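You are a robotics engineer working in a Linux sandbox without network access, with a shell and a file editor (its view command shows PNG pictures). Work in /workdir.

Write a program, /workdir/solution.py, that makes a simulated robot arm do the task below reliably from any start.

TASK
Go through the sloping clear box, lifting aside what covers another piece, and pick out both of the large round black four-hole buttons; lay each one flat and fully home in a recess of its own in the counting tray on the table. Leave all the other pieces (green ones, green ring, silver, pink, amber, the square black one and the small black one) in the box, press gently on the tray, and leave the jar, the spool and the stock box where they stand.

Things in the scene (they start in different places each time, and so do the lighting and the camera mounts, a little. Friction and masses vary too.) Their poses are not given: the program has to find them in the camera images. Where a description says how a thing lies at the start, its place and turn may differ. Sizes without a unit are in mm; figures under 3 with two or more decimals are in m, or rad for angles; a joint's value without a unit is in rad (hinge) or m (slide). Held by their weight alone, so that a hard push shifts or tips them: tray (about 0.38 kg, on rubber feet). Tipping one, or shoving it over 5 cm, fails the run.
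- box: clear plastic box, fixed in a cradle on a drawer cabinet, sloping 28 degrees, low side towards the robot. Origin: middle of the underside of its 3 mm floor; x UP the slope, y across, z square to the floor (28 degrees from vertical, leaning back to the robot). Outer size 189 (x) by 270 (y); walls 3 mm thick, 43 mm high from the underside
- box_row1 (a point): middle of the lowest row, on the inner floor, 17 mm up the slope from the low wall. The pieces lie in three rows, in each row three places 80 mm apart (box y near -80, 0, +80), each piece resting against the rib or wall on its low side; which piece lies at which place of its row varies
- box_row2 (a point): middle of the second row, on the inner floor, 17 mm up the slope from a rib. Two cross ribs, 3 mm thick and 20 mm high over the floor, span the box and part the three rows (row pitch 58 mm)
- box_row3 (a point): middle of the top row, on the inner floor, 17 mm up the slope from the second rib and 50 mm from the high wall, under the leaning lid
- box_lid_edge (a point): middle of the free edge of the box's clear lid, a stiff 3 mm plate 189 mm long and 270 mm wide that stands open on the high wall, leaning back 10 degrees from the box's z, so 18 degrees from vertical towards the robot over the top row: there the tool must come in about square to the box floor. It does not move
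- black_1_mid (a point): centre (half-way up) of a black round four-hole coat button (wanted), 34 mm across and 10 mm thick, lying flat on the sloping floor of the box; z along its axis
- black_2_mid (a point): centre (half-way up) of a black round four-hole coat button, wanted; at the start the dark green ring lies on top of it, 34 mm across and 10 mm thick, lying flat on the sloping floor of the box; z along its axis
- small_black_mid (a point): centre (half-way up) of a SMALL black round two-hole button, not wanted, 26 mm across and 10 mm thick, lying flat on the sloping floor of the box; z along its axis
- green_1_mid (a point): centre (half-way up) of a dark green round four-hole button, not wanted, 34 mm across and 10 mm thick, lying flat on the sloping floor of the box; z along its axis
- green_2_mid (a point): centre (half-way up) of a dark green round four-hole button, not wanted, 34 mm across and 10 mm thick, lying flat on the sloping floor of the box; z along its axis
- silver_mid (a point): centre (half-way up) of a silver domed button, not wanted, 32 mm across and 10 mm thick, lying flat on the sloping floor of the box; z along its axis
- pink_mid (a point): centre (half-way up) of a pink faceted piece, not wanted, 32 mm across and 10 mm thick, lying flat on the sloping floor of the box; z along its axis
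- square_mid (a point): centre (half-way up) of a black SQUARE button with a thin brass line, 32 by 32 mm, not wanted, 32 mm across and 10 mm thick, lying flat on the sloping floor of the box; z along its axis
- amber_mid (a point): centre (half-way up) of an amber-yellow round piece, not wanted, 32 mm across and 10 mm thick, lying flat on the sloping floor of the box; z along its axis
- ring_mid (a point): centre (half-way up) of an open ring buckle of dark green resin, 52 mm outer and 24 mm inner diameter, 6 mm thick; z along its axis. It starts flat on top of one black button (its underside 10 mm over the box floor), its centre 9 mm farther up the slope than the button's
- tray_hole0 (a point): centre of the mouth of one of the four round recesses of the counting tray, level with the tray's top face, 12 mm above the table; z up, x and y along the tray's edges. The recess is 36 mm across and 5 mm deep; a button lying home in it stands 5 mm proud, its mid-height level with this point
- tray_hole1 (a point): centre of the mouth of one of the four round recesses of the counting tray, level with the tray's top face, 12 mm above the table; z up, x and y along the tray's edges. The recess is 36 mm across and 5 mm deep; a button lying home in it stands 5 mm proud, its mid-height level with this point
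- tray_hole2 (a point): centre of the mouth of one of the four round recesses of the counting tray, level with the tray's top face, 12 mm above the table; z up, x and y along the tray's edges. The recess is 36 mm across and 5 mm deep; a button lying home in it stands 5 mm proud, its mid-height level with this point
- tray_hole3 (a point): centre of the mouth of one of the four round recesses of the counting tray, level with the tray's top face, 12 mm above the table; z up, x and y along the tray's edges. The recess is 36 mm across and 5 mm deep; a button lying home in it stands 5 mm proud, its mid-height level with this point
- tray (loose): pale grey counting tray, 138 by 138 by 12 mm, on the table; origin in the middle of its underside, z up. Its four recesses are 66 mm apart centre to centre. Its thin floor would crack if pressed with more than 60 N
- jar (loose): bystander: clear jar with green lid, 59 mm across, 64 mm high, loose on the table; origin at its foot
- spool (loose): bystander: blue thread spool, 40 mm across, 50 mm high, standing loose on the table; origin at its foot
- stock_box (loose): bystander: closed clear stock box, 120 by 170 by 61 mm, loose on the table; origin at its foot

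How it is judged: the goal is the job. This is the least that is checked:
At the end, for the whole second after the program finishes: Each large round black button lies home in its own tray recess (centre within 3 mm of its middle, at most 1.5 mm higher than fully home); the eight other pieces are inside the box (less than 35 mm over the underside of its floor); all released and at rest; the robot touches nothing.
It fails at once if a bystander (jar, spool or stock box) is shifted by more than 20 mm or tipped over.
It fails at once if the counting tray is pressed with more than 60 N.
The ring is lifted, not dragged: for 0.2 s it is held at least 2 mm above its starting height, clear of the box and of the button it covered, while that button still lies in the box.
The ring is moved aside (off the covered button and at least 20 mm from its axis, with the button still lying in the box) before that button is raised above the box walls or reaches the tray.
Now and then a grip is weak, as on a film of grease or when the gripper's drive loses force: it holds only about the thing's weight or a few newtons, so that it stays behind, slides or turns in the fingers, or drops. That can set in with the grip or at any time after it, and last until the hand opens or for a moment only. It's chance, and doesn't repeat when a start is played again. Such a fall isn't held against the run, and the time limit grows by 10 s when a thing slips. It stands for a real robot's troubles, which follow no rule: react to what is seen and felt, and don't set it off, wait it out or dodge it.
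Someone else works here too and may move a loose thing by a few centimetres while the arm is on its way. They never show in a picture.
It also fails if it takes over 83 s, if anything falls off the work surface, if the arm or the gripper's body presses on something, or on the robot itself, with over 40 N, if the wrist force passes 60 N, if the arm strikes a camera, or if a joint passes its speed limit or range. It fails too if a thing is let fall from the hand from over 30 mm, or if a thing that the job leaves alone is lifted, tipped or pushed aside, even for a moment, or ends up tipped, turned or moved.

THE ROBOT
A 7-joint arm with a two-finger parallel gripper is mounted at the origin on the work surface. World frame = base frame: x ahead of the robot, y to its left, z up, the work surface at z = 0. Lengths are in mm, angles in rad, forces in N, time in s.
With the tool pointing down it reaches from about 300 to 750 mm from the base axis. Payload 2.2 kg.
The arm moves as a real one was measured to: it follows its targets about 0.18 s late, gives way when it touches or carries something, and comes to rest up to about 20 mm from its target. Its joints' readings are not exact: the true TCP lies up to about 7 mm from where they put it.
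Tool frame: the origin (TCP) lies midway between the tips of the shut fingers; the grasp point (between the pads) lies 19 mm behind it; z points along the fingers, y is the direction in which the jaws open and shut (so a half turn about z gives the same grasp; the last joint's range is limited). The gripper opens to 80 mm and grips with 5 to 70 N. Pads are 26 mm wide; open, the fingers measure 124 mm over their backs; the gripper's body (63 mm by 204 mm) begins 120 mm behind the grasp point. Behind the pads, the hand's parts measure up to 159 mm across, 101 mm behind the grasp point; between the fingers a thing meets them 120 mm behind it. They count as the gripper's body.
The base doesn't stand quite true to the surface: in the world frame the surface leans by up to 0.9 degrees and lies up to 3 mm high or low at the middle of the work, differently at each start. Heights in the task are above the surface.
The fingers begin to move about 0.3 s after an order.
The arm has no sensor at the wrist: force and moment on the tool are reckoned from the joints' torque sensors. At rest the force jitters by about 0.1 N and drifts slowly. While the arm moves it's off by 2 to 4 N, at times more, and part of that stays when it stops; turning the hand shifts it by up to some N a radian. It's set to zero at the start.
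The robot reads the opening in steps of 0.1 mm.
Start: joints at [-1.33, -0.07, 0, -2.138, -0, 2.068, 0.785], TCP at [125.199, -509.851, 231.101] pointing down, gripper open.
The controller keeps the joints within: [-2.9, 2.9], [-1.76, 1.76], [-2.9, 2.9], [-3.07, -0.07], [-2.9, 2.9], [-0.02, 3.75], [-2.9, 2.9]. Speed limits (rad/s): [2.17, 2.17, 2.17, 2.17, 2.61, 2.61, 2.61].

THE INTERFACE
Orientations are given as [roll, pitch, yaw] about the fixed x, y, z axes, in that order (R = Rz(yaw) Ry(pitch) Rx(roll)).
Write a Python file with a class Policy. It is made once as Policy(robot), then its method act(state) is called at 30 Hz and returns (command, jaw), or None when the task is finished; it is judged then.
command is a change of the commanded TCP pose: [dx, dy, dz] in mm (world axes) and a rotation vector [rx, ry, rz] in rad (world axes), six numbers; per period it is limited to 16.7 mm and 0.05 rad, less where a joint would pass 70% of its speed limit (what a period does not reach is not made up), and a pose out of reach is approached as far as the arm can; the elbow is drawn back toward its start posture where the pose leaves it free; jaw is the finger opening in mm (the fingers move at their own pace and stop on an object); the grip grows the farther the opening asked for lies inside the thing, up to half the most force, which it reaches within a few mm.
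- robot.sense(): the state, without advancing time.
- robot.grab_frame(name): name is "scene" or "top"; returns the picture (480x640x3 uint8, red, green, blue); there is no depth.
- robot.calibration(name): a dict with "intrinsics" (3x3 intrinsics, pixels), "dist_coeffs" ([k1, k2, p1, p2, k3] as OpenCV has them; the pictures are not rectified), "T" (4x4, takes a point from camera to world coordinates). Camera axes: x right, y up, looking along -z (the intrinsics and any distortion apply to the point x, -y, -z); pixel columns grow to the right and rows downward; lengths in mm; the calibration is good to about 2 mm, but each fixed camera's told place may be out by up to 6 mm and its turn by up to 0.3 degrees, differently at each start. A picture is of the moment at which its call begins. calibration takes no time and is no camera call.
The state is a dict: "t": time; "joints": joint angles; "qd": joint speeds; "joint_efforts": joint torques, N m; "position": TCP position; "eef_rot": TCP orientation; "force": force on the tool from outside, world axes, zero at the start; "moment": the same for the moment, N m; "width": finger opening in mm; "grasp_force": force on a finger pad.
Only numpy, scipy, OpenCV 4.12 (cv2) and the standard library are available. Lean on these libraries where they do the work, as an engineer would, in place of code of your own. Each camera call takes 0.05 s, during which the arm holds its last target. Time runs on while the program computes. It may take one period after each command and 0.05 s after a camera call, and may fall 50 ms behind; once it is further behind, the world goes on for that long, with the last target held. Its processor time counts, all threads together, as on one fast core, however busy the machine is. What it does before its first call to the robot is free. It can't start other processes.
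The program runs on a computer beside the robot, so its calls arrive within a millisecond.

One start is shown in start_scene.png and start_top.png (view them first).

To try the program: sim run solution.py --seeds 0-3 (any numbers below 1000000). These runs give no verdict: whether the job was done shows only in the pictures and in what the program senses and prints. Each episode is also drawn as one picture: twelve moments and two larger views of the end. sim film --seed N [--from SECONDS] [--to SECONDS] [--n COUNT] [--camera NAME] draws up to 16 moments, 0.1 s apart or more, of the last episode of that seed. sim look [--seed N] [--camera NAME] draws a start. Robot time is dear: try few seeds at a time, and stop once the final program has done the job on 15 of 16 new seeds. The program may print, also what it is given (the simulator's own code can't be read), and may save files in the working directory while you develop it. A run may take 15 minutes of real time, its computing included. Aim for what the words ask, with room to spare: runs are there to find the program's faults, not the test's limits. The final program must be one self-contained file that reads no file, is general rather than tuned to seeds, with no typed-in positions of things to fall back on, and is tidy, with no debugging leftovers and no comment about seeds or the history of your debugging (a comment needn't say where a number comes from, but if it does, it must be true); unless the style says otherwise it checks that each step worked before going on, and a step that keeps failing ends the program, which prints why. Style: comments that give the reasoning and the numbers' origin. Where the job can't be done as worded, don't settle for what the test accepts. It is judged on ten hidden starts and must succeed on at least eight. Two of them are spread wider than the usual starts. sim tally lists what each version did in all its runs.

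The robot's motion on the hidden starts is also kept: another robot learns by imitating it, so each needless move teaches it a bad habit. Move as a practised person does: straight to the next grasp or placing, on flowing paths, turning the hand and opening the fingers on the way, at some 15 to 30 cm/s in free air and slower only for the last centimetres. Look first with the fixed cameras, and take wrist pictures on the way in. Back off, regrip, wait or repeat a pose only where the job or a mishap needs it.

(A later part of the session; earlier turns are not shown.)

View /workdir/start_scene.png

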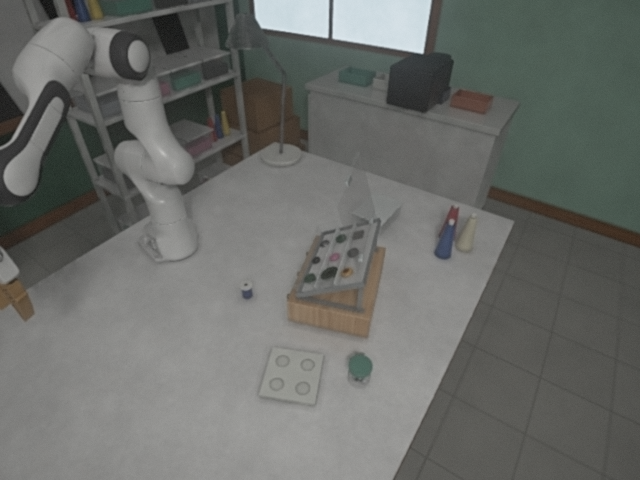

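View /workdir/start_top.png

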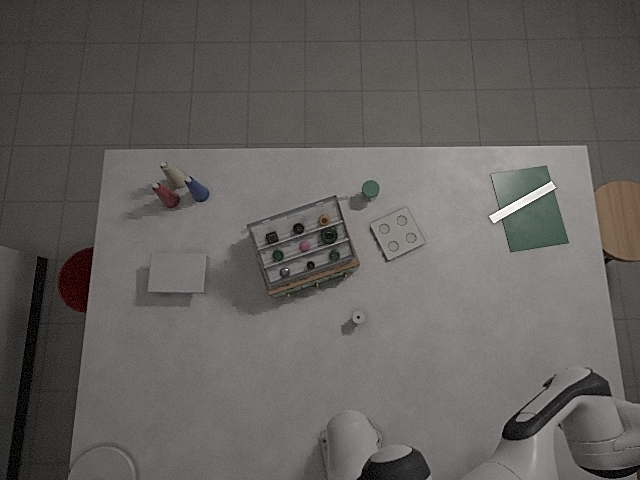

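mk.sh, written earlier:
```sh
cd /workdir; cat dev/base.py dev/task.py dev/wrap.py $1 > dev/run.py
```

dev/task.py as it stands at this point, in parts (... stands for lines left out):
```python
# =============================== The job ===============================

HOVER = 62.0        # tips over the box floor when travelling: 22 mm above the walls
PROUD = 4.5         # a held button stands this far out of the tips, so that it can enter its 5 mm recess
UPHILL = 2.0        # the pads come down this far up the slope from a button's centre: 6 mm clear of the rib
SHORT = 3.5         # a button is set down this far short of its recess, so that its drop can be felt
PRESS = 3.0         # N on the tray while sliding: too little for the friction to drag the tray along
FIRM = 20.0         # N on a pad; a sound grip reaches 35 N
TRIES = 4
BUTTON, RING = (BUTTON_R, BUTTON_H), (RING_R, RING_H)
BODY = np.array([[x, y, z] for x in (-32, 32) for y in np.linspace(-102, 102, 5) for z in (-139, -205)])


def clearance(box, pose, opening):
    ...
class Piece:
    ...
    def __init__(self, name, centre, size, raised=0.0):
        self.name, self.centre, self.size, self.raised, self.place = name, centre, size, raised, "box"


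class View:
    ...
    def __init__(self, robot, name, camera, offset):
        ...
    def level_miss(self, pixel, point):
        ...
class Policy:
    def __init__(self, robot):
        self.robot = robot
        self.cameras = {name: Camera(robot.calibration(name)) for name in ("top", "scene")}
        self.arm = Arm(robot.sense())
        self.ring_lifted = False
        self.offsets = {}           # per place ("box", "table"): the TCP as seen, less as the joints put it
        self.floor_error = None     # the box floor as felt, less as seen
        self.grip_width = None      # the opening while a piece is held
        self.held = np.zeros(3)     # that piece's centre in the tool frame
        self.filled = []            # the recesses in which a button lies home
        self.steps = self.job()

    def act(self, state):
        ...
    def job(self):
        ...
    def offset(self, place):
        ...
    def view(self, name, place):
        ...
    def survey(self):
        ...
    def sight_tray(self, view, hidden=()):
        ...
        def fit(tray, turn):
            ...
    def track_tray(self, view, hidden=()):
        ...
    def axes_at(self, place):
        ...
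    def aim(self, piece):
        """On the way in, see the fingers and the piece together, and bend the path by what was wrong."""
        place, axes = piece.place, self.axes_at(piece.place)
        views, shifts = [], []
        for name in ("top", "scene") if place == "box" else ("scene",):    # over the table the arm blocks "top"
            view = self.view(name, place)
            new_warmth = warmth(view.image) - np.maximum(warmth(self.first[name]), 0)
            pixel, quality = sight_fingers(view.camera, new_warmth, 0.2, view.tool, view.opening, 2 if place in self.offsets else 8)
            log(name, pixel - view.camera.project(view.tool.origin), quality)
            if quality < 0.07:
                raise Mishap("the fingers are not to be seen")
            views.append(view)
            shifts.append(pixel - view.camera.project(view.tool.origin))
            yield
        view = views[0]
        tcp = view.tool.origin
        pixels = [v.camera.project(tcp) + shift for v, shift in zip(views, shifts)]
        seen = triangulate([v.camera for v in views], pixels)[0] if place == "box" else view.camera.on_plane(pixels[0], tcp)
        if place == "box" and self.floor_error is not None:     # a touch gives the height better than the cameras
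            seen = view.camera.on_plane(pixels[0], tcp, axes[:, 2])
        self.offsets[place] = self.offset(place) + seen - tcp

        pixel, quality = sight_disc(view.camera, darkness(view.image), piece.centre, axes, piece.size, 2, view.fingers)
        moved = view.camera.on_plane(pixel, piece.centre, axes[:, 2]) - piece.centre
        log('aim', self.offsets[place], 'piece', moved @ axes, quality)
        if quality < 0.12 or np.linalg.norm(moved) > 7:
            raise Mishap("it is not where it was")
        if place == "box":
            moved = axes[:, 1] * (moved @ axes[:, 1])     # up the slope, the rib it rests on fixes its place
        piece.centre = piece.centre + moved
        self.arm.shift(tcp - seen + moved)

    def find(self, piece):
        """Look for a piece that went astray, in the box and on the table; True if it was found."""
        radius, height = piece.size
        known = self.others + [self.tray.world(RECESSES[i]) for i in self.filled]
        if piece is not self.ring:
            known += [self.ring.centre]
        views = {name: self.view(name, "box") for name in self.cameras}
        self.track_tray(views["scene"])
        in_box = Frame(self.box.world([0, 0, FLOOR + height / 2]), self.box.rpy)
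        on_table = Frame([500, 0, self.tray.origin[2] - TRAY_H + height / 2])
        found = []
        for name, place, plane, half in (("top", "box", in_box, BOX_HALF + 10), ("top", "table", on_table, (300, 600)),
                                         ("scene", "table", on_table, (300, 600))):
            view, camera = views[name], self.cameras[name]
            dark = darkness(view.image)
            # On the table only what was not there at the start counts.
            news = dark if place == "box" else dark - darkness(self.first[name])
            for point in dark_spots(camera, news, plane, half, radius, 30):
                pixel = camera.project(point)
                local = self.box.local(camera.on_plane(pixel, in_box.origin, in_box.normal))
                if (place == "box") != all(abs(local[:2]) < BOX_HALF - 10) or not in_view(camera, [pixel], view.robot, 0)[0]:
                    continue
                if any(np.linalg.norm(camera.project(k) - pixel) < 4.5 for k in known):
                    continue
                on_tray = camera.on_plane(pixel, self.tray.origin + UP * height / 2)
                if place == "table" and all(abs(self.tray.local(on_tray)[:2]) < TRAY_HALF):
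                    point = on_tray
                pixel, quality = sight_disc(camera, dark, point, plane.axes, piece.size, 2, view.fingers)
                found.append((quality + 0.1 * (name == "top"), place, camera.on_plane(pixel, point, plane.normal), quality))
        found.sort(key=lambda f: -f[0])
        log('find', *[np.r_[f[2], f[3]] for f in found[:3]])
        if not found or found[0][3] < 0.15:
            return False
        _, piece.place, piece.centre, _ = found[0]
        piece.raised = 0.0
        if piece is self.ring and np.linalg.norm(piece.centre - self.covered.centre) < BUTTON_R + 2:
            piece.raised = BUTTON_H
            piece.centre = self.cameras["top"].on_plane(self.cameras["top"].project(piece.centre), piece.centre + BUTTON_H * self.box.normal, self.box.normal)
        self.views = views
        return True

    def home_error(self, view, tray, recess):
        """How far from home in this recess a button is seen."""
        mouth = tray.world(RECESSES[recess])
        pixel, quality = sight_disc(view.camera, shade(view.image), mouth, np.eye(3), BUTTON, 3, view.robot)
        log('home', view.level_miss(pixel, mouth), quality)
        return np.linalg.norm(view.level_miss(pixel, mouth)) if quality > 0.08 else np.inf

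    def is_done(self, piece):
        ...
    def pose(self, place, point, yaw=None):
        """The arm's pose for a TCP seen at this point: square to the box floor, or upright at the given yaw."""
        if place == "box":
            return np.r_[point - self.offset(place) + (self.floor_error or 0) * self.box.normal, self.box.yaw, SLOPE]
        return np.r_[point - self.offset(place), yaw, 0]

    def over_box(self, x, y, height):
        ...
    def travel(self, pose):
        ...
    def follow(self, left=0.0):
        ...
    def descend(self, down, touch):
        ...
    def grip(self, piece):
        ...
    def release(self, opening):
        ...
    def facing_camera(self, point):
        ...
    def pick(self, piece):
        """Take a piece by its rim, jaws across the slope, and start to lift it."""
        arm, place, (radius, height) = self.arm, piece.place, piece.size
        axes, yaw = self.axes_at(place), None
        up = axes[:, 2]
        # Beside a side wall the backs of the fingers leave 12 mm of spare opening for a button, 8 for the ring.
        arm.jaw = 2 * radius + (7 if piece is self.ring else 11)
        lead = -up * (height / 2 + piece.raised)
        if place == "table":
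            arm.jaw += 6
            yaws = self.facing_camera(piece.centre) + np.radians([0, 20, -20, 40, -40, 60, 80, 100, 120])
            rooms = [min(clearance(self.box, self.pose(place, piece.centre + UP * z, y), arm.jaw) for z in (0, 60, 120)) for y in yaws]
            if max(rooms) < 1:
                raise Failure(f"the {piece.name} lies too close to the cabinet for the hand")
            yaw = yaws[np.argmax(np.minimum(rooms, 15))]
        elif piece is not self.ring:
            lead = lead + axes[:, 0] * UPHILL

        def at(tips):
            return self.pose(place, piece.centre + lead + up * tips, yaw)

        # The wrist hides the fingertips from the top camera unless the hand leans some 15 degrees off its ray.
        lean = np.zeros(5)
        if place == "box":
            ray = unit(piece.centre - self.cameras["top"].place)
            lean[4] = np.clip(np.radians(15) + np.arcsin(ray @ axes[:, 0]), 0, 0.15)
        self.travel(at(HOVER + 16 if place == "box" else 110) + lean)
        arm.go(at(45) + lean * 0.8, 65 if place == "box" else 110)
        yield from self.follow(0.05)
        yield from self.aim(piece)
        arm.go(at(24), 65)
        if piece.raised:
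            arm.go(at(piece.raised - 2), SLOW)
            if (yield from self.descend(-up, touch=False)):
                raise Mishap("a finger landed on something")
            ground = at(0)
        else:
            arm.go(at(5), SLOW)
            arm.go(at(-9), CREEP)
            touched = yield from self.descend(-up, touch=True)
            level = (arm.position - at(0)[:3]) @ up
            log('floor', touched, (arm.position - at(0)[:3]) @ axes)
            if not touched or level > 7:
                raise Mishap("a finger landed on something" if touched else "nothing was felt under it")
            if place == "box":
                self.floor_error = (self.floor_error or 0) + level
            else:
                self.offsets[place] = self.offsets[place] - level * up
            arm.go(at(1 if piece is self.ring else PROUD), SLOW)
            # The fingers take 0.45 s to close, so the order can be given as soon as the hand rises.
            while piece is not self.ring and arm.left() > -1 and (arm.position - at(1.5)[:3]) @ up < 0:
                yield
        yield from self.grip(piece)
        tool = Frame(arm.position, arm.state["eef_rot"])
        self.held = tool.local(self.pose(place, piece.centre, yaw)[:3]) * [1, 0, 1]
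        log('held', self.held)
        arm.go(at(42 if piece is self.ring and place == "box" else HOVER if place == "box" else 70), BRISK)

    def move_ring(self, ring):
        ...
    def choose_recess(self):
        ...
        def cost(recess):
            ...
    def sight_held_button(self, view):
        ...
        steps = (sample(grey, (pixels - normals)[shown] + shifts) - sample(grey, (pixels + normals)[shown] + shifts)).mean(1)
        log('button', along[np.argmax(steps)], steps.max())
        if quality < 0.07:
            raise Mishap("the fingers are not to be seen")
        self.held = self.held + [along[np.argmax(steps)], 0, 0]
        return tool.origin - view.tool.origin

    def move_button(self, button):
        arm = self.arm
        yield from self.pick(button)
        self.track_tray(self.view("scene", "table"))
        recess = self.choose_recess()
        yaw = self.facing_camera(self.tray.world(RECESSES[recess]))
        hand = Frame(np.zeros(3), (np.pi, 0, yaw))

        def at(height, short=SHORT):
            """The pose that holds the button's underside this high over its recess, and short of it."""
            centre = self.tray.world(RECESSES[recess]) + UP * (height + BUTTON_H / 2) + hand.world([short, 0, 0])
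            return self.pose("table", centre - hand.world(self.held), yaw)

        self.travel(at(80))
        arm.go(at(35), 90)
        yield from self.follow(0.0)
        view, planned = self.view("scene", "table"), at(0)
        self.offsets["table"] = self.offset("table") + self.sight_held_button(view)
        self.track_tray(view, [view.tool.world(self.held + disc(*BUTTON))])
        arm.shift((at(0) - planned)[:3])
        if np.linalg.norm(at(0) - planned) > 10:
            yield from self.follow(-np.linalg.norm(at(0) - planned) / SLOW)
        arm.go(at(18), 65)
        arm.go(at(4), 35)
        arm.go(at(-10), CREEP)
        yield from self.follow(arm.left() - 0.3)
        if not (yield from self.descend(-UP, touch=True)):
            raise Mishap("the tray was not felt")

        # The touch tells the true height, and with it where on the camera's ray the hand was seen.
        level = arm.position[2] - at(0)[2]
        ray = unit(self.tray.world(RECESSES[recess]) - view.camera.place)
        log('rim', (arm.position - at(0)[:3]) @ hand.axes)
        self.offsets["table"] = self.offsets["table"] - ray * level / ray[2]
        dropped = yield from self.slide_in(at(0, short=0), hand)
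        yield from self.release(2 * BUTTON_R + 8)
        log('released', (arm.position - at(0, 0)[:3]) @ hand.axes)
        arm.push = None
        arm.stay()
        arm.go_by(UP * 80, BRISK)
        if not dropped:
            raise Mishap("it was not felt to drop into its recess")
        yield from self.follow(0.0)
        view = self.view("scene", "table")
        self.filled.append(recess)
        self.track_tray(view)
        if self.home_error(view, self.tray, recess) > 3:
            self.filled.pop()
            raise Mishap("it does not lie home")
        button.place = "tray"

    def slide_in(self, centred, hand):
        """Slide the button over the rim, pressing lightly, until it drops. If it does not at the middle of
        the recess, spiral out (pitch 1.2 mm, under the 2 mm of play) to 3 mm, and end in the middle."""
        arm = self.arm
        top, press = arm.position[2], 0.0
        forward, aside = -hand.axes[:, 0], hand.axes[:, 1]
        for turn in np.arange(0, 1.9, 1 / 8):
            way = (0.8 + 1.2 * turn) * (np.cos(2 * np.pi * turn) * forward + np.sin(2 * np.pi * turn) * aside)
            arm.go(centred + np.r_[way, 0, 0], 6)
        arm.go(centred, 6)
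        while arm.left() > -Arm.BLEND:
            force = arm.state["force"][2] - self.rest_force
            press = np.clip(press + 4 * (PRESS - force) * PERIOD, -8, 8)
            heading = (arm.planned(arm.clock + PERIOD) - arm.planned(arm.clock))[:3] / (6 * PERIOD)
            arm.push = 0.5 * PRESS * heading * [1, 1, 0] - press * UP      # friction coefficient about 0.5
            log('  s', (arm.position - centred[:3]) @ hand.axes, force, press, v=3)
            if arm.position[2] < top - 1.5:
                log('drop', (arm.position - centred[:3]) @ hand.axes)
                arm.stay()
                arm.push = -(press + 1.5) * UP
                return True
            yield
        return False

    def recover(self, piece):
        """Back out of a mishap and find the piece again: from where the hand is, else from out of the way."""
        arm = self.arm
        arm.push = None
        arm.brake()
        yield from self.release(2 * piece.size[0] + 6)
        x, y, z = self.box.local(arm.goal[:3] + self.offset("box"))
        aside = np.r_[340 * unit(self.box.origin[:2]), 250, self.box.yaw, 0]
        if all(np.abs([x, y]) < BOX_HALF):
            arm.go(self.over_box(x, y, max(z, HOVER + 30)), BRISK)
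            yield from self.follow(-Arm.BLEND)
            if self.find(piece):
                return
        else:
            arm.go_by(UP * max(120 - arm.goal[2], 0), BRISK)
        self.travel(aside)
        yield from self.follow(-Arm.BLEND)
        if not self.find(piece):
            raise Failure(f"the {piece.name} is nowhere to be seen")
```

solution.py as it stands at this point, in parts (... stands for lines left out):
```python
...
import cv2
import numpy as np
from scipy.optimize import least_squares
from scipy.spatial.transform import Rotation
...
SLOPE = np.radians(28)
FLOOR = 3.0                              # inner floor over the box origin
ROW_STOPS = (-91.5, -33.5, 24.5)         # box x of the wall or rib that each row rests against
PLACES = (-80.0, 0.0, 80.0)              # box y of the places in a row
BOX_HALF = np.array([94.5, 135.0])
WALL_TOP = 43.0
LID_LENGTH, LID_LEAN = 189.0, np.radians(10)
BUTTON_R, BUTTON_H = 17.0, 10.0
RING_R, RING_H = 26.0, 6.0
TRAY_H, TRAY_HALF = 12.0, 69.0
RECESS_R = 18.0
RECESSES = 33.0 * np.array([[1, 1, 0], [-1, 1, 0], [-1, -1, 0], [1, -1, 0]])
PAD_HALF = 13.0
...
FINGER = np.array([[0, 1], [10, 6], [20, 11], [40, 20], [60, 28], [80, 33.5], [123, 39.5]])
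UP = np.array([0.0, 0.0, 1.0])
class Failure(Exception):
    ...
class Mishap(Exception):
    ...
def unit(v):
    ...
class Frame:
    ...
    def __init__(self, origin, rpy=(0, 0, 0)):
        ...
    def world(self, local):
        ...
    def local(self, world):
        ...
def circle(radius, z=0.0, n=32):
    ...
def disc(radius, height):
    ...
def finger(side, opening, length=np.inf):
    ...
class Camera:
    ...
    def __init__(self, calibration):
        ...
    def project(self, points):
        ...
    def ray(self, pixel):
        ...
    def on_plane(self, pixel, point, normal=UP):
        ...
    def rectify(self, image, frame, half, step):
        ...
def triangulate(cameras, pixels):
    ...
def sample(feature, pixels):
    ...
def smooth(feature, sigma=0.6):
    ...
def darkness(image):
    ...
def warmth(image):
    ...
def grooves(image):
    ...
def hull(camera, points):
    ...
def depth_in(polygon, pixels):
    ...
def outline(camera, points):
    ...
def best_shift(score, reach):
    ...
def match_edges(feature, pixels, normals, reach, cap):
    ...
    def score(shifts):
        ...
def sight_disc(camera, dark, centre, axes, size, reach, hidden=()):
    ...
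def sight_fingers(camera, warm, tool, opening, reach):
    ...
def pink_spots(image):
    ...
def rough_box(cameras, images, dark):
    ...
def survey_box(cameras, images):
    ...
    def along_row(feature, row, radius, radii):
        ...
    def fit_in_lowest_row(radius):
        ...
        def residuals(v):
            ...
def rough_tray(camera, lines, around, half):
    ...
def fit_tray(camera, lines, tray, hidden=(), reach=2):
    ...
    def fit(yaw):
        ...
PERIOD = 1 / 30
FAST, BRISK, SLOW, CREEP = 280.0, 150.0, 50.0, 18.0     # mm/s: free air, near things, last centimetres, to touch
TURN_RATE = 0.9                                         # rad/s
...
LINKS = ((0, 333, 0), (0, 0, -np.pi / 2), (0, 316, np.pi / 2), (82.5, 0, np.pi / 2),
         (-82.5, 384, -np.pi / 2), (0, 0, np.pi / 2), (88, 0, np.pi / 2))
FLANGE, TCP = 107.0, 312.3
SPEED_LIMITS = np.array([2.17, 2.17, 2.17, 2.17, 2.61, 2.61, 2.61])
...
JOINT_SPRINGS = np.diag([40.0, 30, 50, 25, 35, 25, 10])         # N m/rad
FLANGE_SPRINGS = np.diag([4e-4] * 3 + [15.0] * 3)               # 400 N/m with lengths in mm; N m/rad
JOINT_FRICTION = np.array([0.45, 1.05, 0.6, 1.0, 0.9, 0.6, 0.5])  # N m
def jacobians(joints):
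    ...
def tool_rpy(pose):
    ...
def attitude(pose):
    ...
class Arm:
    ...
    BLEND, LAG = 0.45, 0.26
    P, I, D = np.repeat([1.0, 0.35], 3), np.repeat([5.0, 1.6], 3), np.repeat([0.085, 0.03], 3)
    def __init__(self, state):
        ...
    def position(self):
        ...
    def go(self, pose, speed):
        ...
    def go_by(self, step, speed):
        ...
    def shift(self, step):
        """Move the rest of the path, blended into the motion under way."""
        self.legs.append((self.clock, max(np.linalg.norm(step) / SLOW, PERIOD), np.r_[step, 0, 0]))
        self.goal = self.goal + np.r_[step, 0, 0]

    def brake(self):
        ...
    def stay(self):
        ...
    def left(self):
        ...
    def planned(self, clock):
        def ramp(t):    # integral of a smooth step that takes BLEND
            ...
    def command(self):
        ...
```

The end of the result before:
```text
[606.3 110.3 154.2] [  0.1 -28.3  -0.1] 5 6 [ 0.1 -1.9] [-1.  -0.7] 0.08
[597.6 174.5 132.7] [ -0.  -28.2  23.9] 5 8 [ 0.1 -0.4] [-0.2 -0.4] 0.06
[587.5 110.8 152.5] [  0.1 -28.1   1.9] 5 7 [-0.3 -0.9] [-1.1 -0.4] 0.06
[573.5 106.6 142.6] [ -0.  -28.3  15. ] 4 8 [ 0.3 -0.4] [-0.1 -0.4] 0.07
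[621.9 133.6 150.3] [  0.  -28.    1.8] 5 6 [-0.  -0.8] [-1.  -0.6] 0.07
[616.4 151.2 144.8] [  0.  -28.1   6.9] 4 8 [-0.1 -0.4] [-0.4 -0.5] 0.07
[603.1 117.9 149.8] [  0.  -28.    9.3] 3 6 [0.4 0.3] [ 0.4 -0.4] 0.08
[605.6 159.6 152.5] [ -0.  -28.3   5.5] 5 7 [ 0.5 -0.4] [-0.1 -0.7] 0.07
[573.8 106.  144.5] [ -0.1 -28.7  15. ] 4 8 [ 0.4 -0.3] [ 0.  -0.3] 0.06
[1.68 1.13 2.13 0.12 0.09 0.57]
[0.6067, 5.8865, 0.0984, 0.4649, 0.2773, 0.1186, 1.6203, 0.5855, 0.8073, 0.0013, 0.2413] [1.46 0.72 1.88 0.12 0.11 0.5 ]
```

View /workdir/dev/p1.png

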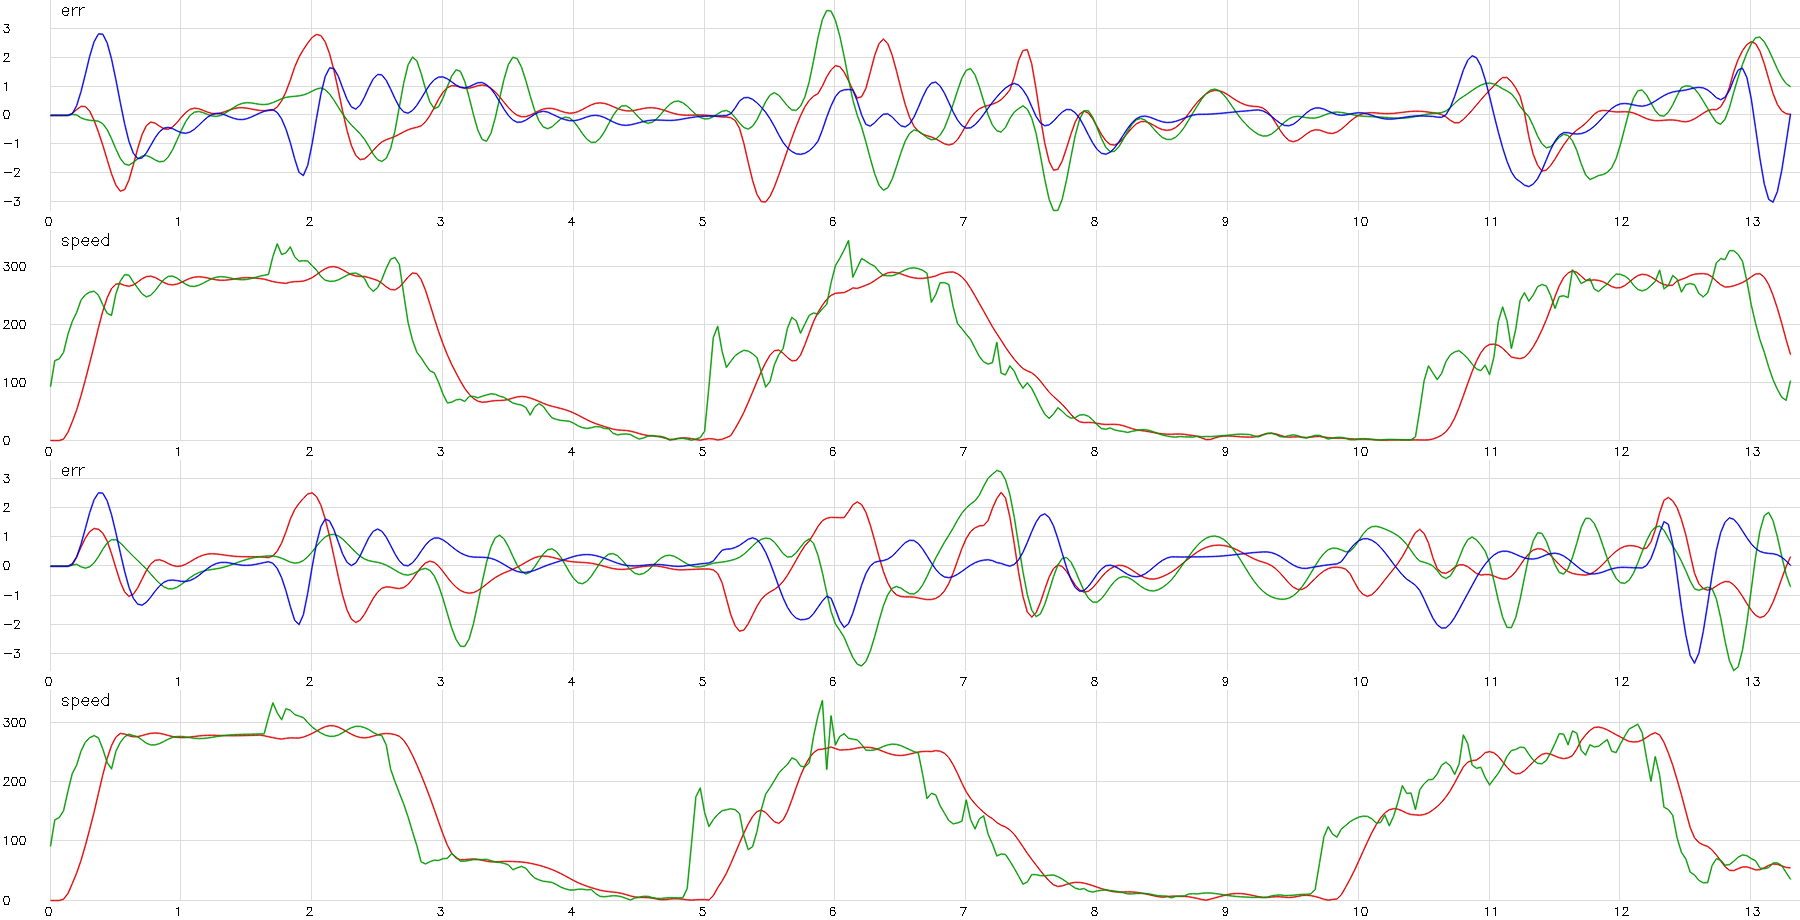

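```bash
cd /workdir/dev; python3 - <<'E'
def rep(s,a,b,n=1):
    assert s.count(a)>=1,a
    return s.replace(a,b)
s=open('base.py').read()
s=rep(s,"self.RELIEF * FRICTION","0.8 * FRICTION");s=rep(s,"self.SEEK * self.I * error","0.35 * self.I * error");s=rep(s,"/ self.SWITCH)","/ 0.0015)");s=rep(s,"    RELIEF, SEEK, SWITCH = 0.85, 0.4, 0.002\n","")
s=rep(s,"np.repeat([0.5, 0.12], 3), np.repeat([3.8, 1.5], 3), np.repeat([0.045, 0.01], 3)","np.repeat([0.5, 0.15], 3), np.repeat([4.2, 1.5], 3), np.repeat([0.055, 0.015], 3)")
s=rep(s,"0.5, 0.11\n","0.5, 0.115\n")
open('base.py','w').write(s)
s=open('task.py').read()
a=s.index('    def move_button');b=s.index('    def recover')
s=s[:a]+'''    def move_button(self, button):
        arm = self.arm
        yield from self.pick(button)
        self.track_tray(self.view("scene", "table"))
        recess = self.choose_recess()
        mouth = self.tray.world(RECESSES[recess])
        ray, turn = unit(mouth - self.cameras["scene"].place), [self.facing_camera(mouth), DIP]
        hand, forward = Frame(np.zeros(3), tool_rpy([0, 0, 0, *turn])), unit(ray * [1, 1, 0])
        aside = np.cross(UP, forward) * SIDESTEPS[button.misses % len(SIDESTEPS)]

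        def at(height, short=SHORT):
            """The pose that holds the button's underside this high over its recess, and short of it. Near the
            tray it keeps to the camera's ray, so that it lands at the right spot even if the height is wrong."""
            centre = self.tray.world(RECESSES[recess]) + UP * BUTTON_H / 2 - forward * short + aside
            centre += ray / ray[2] * min(height, 12) + UP * max(height - 12, 0)
            return np.r_[centre - hand.world(self.held) - self.offset("table"), turn]

        self.travel(at(80))
        arm.go(at(35), 90)
        yield from self.follow()
        view, planned = self.view("scene", "table"), at(0)
        self.offsets["table"] = self.offset("table") + self.sight_held_button(view)
        self.track_tray(view, [view.tool.world(self.held + disc(*BUTTON))])
        yield from self.follow(-arm.shift((at(0) - planned)[:3]) + 0.25)
        arm.go(at(12), 60)
        arm.go(at(5), 35)
        arm.go(at(-10), CREEP * 1.2)
        yield from self.follow(arm.left() - 0.3)
        if not (yield from self.descend(-UP, touch=True)):
            raise Mishap("the tray was not felt")

        # The touch tells the true height, and with it where on the camera's ray the hand was seen.
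        level = arm.position[2] - at(0)[2]
        self.offsets["table"] = self.offsets["table"] - ray / ray[2] * level
        log('rim', level, (arm.position - at(0)[:3]) @ hand.axes)
        dropped = yield from self.slide_in(at(0, short=0), forward)
        yield from self.release(2 * BUTTON_R + 10)
        log('released', (arm.position - at(0, 0)[:3]) @ forward, (arm.position - at(0, 0)[:3]) @ np.cross(UP, forward), arm.position[2] - at(0)[2])
        arm.push = None
        arm.stay()
        arm.go_by(UP * 10, SLOW)
        arm.go_by(UP * 70, BRISK)
        if not dropped:
            button.misses += 1
            raise Mishap("it was not felt to drop into its recess")
        yield from self.follow(0.0)
        view = self.view("scene", "table")
        self.track_tray(view, [mouth + disc(*BUTTON)])
        if self.home_error(view, self.tray, recess) > 3:
            raise Mishap("it does not lie home")
        self.filled.append(recess)

    def slide_in(self, centred, forward):
        """Push the button over the rim, pressing lightly, until it drops (True). If it passes the middle
        of the recess without dropping, bring it back there."""
        arm = self.arm
        top, press, relaxed = arm.position[2], -1.0, arm.integral.copy()
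        for way, goal, far_enough in ((forward, 3.5, 2.5), (-forward, 0.0, -0.4)):
            arm.go(centred + np.r_[way * goal, 0, 0], 8)
            while (arm.position - centred[:3]) @ way < far_enough and arm.left() > -1.5:
                force = arm.state["force"][2] - self.rest_force
                press = np.clip(press + 3 * (PRESS - force) * PERIOD, -6, 8)
                arm.push = 0.6 * PRESS * way - press * UP       # the friction to be overcome, roughly
                if arm.position[2] < top - 1.7:
                    log('drop', (arm.position - centred[:3]) @ forward)
                    arm.stay()
                    arm.integral, arm.push = relaxed, -(max(press, 0) + 1) * UP
                    return True
                yield
            arm.stay()
            arm.integral = relaxed.copy()
        arm.push = -press * UP
        return False

'''+s[b:]
s=rep(s,"FIRM = 20.0 ","""DIP = np.radians(4)  # the button's leading edge dips by 1 mm, so that the recess's wall catches and steers it
SIDESTEPS = (0.0, 1.3, -1.3)    # a slide that missed is repeated beside the first
FIRM = 20.0 """)
s=rep(s,'''name, centre, size, raised, "box"
''','''name, centre, size, raised, "box"
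        self.misses = 0
''')
s=rep(s,'''        mouth = tray.world(RECESSES[recess])
        pixel, quality = sight_disc(view.camera, shade(view.image), mouth, np.eye(3), BUTTON, 3, view.robot)
        log('home', view.level_miss(pixel, mouth), quality)
        return np.linalg.norm(view.level_miss(pixel, mouth)) if''','''        proud = tray.world(RECESSES[recess] + UP * BUTTON_H / 4)   # only its upper half shows
        pixel, quality = sight_disc(view.camera, shade(view.image), proud, np.eye(3), (BUTTON_R, BUTTON_H / 2), 3, view.robot)
        log('home', view.level_miss(pixel, proud), quality)
        return np.linalg.norm(view.level_miss(pixel, proud)) if''')
# one offset per place; the floor touch corrects it along the top camera's ray
s=rep(s,'''        self.floor_error = None     # the box floor as felt, less as seen
''','''        self.floor_felt = False
''')
s=rep(s,'''self.floor_error is not None:''','''self.floor_felt:''')
s=rep(s," + (self.floor_error or 0) * self.box.normal","")
s=rep(s,'''            if place == "box":
                self.floor_error = (self.floor_error or 0) + level
            else:
                self.offsets[place] = self.offsets[place] - level * up
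            arm.go(at(1 if piece is self.ring else PROUD), SLOW)
''','''            # The touch tells the true height, and with it where on the camera's ray the hand was seen.
            ray = unit(piece.centre - self.cameras["top" if place == "box" else "scene"].place)
            self.offsets[place] = self.offsets[place] - ray / (ray @ up) * level
            self.floor_felt |= place == "box"
            tips = 1 if piece is self.ring or piece.sunk else PROUD
            arm.go(at(tips), SLOW)
''')
s=rep(s,"while piece is not self.ring and arm.left() > -1 and (arm.position - at(1.5)[:3]) @ up < 0:","while arm.left() > -1 and (arm.position - at(tips - 3.5)[:3]) @ up < 0:")
s=rep(s,"        lead = -up * (height / 2 + piece.raised)\n","        lead = -up * (height / 2 + piece.raised - piece.sunk)\n")
s=rep(s,"        self.misses = 0\n","        self.sunk, self.misses = 0.0, 0\n")
s=rep(s,'''        piece.raised = 0.0
        if piece is self.ring and''','''        piece.raised = piece.sunk = 0.0
        if piece.place == "table" and np.linalg.norm(self.tray.world(RECESSES)[:, :2] - piece.centre[:2], axis=1).min() < 6:
            # So near the middle of a recess it tips or falls into it.
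            piece.sunk = 3.0
            piece.centre = piece.centre - UP * piece.sunk
        if piece is self.ring and''')
s=rep(s,"            ground = at(0)\n","")
open('task.py','w').write(s)
s=open('base.py').read()
s=rep(s,'''blended into the motion under way."""
        self.legs.append((self.clock, max(np.linalg.norm(step) / SLOW, PERIOD), np.r_[step, 0, 0]))
        self.goal = self.goal + np.r_[step, 0, 0]
''','''blended into the motion under way; returns how long that takes."""
        duration = max(np.linalg.norm(step) / SLOW, PERIOD)
        self.legs.append((self.clock, duration, np.r_[step, 0, 0]))
        self.goal = self.goal + np.r_[step, 0, 0]
        return duration
''')
open('base.py','w').write(s)
E
sh mk.sh; cd ..; sim run dev/run.py --seeds 1-4
```

```text
seed 1: ran (30.11 s, 0.07 s of it while the program computed)
  peaks (forces smoothed over 0.04 s; joint_speed as a share of its limit): {'wrist_N': 11.33, 'joint_speed': 0.51}
  printed:
    0.00 survey [597.5, 174.67, 132.49] [-0.06, -28.27, 23.98] [41.5, 80.56, 8.0] [-7.5, 81.82, 16.0] tray [473.07, -176.41, -5.69] 1.21 [0.59, 0.59] [85.31, 85.21]
    3.81 top [-2.4, 3.9] 0.2
    3.89 scene [-2.05, 1.05] 0.25
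    3.98 aim [-9.44, 8.12, -11.96] piece [0.34, -0.0, 0.0] 0.5
    5.08 floor True [-0.2, 1.19, 5.87]
    5.94 grip 29.52 34.77
    5.94 held [-2.6, 0.0, -0.39]
    9.12 fingers [-1.96, 2.91, -0.13] [-0.74, 2.98, -0.04] 0.18 0.64
    9.12 button -0.9 0.51
    10.34 rim 2.4 [0.31, -0.05, 0.02]
    11.28 drop 3.84
    11.64 released 4.72 0.29 -3.25
    12.34 home [-0.93, -0.43, 0.0] 0.3
    The free button is placed
    14.86 top [-0.25, -0.35] 0.25
    14.94 scene [-0.65, -1.2] 0.27
    15.03 aim [-7.15, 9.7, -17.15] piece [0.34, 0.33, 0.0] 0.35
    16.39 grip 48.52 35.0
    16.39 held [-0.08, 0.0, -4.73]
    17.73 ring down 5.67
    The ring is placed
    19.19 top [0.1, -0.15] 0.19
    19.27 scene [-1.05, -1.15] 0.26
    19.36 aim [-6.74, 9.39, -17.02] piece [-1.33, -0.19, 0.0] 0.47
    20.66 floor True [-0.06, 0.01, 1.05]
    21.52 grip 29.52 33.19
    21.52 held [-2.15, 0.0, -0.3]
    24.44 fingers [-0.49, 0.81, -0.03] [1.89, 0.79, 0.14] 0.16 0.7
    24.44 button 0.1 0.46
    25.76 rim 0.23 [0.06, -0.41, 0.0]
    27.16 drop 2.09
    27.52 released 2.63 0.26 -4.16
    28.19 tray moved [-0.56, -1.79, 0.0] 1.03 0.61
    28.19 home [-0.79, 0.04, 0.0] 0.22
    The covered button is placed
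    /workdir/data/run008.pkl
seed 2: ran (45.83 s, 0.18 s of it while the program computed)
  peaks (forces smoothed over 0.04 s; joint_speed as a share of its limit): {'wrist_N': 9.22, 'joint_speed': 0.42}; upsets: ['tray was moved 19 mm at 7.5 s']
  printed:
    0.00 survey [587.23, 111.07, 151.71] [0.09, -28.16, 2.0] [41.5, 0.23, 8.0] [-7.5, 80.16, 16.0] tray [530.18, -220.34, 13.66] 2.5 [0.61, 0.39] [66.72, 67.37]
    3.45 top [0.1, -0.05] 0.32
    3.53 scene [0.3, -0.85] 0.15
    3.62 aim [-0.01, 0.05, 2.68] piece [-0.67, 0.7, -0.0] 0.5
    4.85 floor True [-0.15, -0.91, 1.96]
    5.72 grip 29.52 33.54
    5.72 held [-2.08, -0.0, -0.43]
    8.23 fingers [-7.32, -5.03, -0.57] [-5.71, -4.48, -0.45] 0.18 0.49
    8.23 button 2.6 0.46
    8.23 tray moved [16.74, -9.48, 0.0] -0.01 0.42
    9.98 rim -2.34 [0.03, -0.75, 0.0]
    10.75 drop 1.45
    11.12 released 3.2 0.43 -3.48
    11.82 tray moved [-2.56, 1.39, 0.0] 1.12 0.35
    11.82 home [2.0, -0.67, 0.0] 0.18
    The free button is placed
    14.17 top [0.05, -0.25] 0.32
    14.25 scene [-0.05, -0.75] 0.18
    14.33 aim [1.15, -0.1, 1.08] piece [0.31, -0.05, 0.0] 0.35
    15.70 grip 48.52 35.0
    15.70 held [-0.05, 0.0, -4.81]
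    17.17 ring down 6.18
    The ring is placed
    18.77 top [-0.2, 0.45] 0.33
    18.85 scene [0.0, -0.55] 0.17
    18.93 aim [0.03, 0.64, 0.5] piece [-0.73, 1.48, 0.0] 0.55
    20.23 floor True [0.69, -2.23, 0.73]
    21.10 grip 29.52 32.56
    21.10 held [-2.16, -0.0, -0.36]
    21.10 tray moved [1.41, -0.42, 0.0] -0.78 0.44
    23.78 fingers [-0.33, -0.71, -0.03] [1.49, -0.64, 0.11] 0.17 0.53
    23.78 button 1.5 0.43
    25.43 rim -5.24 [0.47, -1.32, 0.03]
    27.63 released 0.52 0.18 0.11
    The covered button: it was not felt to drop into its recess; looking again
    30.27 find [498.91, -249.88, 18.66, 0.61] [273.95, 192.23, 6.66, 0.24] [504.94, -248.26, 18.66, 0.33]
    30.27 tray moved [-3.34, -2.51, 0.0] -0.69 0.59
    30.27 home [0.15, -1.68, 0.0] 0.32
    32.17 scene [0.4, -0.4] 0.16
    32.25 aim [4.54, 5.42, 8.32] piece [4.44, 2.27, 0.0] 0.33
    33.35 floor True [-0.21, 0.1, 5.32]
    34.25 grip 20.09 2.41
    The covered button: the fingers did not close on it; looking again
    37.22 find [497.96, -249.4, 18.66, 0.59] [276.33, 193.62, 6.66, 0.24] [504.94, -248.26, 18.66, 0.33]
    37.22 tray moved [-3.0, -2.56, 0.0] -0.72 0.6
    37.22 home [-1.17, -1.48, 0.0] 0.31
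    39.15 scene [0.15, 0.05] 0.18
    39.23 aim [1.99, 7.46, 3.0] piece [5.28, 1.96, 0.0] 0.33
    40.60 floor True [0.04, 0.22, 0.09]
    41.20 grip 25.65 29.96
    The covered button: the fingers did not close on it; looking again
    44.23 tray moved [1.44, 2.31, 0.0] -1.11 0.34
    44.23 find [500.2, -246.06, 18.66, 0.61] [506.67, -245.77, 18.66, 0.35] [276.42, 194.41, 6.66, 0.23]
    44.23 tray moved [-2.94, -3.58, -0.0] -0.06 0.72
    44.23 home [-0.28, 0.54, 0.0] 0.32
    44.23 home [1.14, -0.82, 0.0] 0.21
    The covered button is placed
    /workdir/data/run010.pkl
seed 3: ran (29.47 s, 0.07 s of it while the program computed)
  peaks (forces smoothed over 0.04 s; joint_speed as a share of its limit): {'wrist_N': 8.34, 'joint_speed': 0.47}; upsets: ['tray was moved 25 mm at 7.8 s']
  printed:
    0.00 survey [573.8, 105.98, 144.5] [-0.11, -28.7, 15.03] [41.5, 81.05, 8.0] [-7.5, 1.48, 16.0] tray [540.12, -383.05, 8.47] 1.67 [0.69, 0.4] [72.67, 72.63]
    3.57 top [0.6, 0.7] 0.38
    3.65 scene [-1.2, 1.05] 0.13
    3.73 aim [-1.82, -1.87, -3.25] piece [-0.48, -0.03, -0.0] 0.59
    4.97 floor True [-0.2, -0.26, 2.16]
    5.87 grip 29.52 32.48
    5.87 held [-1.94, -0.0, -0.36]
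    8.75 fingers [-2.5, -4.9, -0.22] [-2.48, -4.65, -0.21] 0.2 0.48
    8.75 button 1.6 0.45
    8.75 tray moved [-13.15, 21.19, 0.0] 0.41 0.43
    10.47 rim -4.62 [0.27, -0.15, 0.02]
    11.40 drop 1.7
    11.77 released 2.29 0.13 -3.6
    12.47 tray moved [-1.16, 0.54, 0.0] -0.09 0.37
    12.47 home [-0.7, -0.01, 0.0] 0.19
    The free button is placed
    14.58 top [0.4, -0.05] 0.37
    14.67 scene [-0.2, -0.65] 0.27
    14.75 aim [-1.12, -2.75, -5.47] piece [0.22, 0.26, 0.0] 0.39
    16.12 grip 48.52 35.0
    16.12 held [-0.09, 0.0, -4.76]
    17.58 ring down 5.22
    The ring is placed
    19.15 top [0.05, 0.05] 0.37
    19.23 scene [-0.05, -1.05] 0.26
    19.32 aim [-1.25, -2.9, -5.56] piece [-0.57, -0.33, -0.0] 0.49
    20.72 floor True [-0.01, -0.32, -0.73]
    21.58 grip 29.52 32.79
    21.58 held [-2.17, 0.0, -0.29]
    21.58 tray moved [-0.37, 0.52, 0.0] 0.08 0.42
    24.27 fingers [-0.12, -0.05, -0.01] [0.55, -0.16, 0.04] 0.23 0.43
    24.27 button 2.2 0.44
    25.62 rim -0.8 [0.41, -0.25, 0.03]
    26.52 drop 0.94
    26.88 released 1.17 -0.08 -3.38
    27.55 tray moved [-1.81, -0.18, 0.0] 0.12 0.41
    27.55 home [0.59, 0.12, 0.0] 0.18
    The covered button is placed
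    /workdir/data/run009.pkl
seed 4: ran (28.83 s, 0.13 s of it while the program computed)
  peaks (forces smoothed over 0.04 s; joint_speed as a share of its limit): {'wrist_N': 7.26, 'joint_speed': 0.42}
  printed:
    0.00 survey [622.03, 133.42, 150.87] [0.01, -27.96, 1.84] [41.5, -78.86, 8.0] [-7.5, 78.97, 16.0] tray [570.63, -248.58, 12.17] 0.71 [0.67, 0.49] [72.89, 73.07]
    3.38 top [-1.0, 3.0] 0.22
    3.46 scene [-1.95, -1.35] 0.16
    3.54 aim [-8.09, 2.46, -1.8] piece [0.76, 0.04, 0.0] 0.53
    4.84 floor True [-0.31, -0.22, 0.73]
    5.74 grip 29.52 31.76
    5.74 held [-1.95, -0.0, -0.25]
    7.92 fingers [-1.43, -2.39, -0.12] [-1.47, -2.28, -0.13] 0.17 0.64
    7.92 button 1.3 0.46
    9.04 rim 3.41 [-0.17, -0.52, -0.01]
    10.21 drop 2.45
    10.57 released 3.85 -0.67 -3.91
    11.24 tray moved [-2.99, -0.22, 0.0] 0.93 0.47
    11.24 home [1.18, 1.39, 0.0] 0.19
    The free button is placed
    13.56 top [0.15, -0.3] 0.21
    13.64 scene [0.3, -0.15] 0.15
    13.72 aim [-7.07, 2.07, -2.08] piece [1.52, 0.48, 0.0] 0.41
    15.09 grip 48.52 35.0
    15.09 held [-0.11, 0.0, -4.97]
    16.79 ring down 6.15
    The ring is placed
    18.59 top [0.1, -0.2] 0.19
    18.68 scene [0.15, -0.2] 0.14
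    18.76 aim [-6.52, 1.82, -1.8] piece [0.12, 0.61, -0.0] 0.49
    20.12 floor True [-0.13, 0.64, 0.03]
    20.99 grip 29.52 33.16
    20.99 held [-2.19, 0.0, -0.31]
    23.71 fingers [0.19, 0.54, 0.02] [0.73, 0.32, 0.06] 0.17 0.69
    23.71 button 1.8 0.5
    24.99 rim -0.12 [0.18, -1.39, 0.01]
    25.82 drop 1.82
    26.19 released 1.71 -0.62 -3.38
    26.89 tray moved [-0.49, -1.26, 0.0] 0.12 0.52
    26.89 home [0.02, 1.04, 0.0] 0.22
    The covered button is placed
    /workdir/data/run007.pkl
seed 1 drawn, picture: /workdir/pics/film_20_1.png
seed 2 drawn, picture: /workdir/pics/film_20_2.png
seed 3 drawn, picture: /workdir/pics/film_20_3.png
seed 4 drawn, picture: /workdir/pics/film_20_4.png
4 run
```

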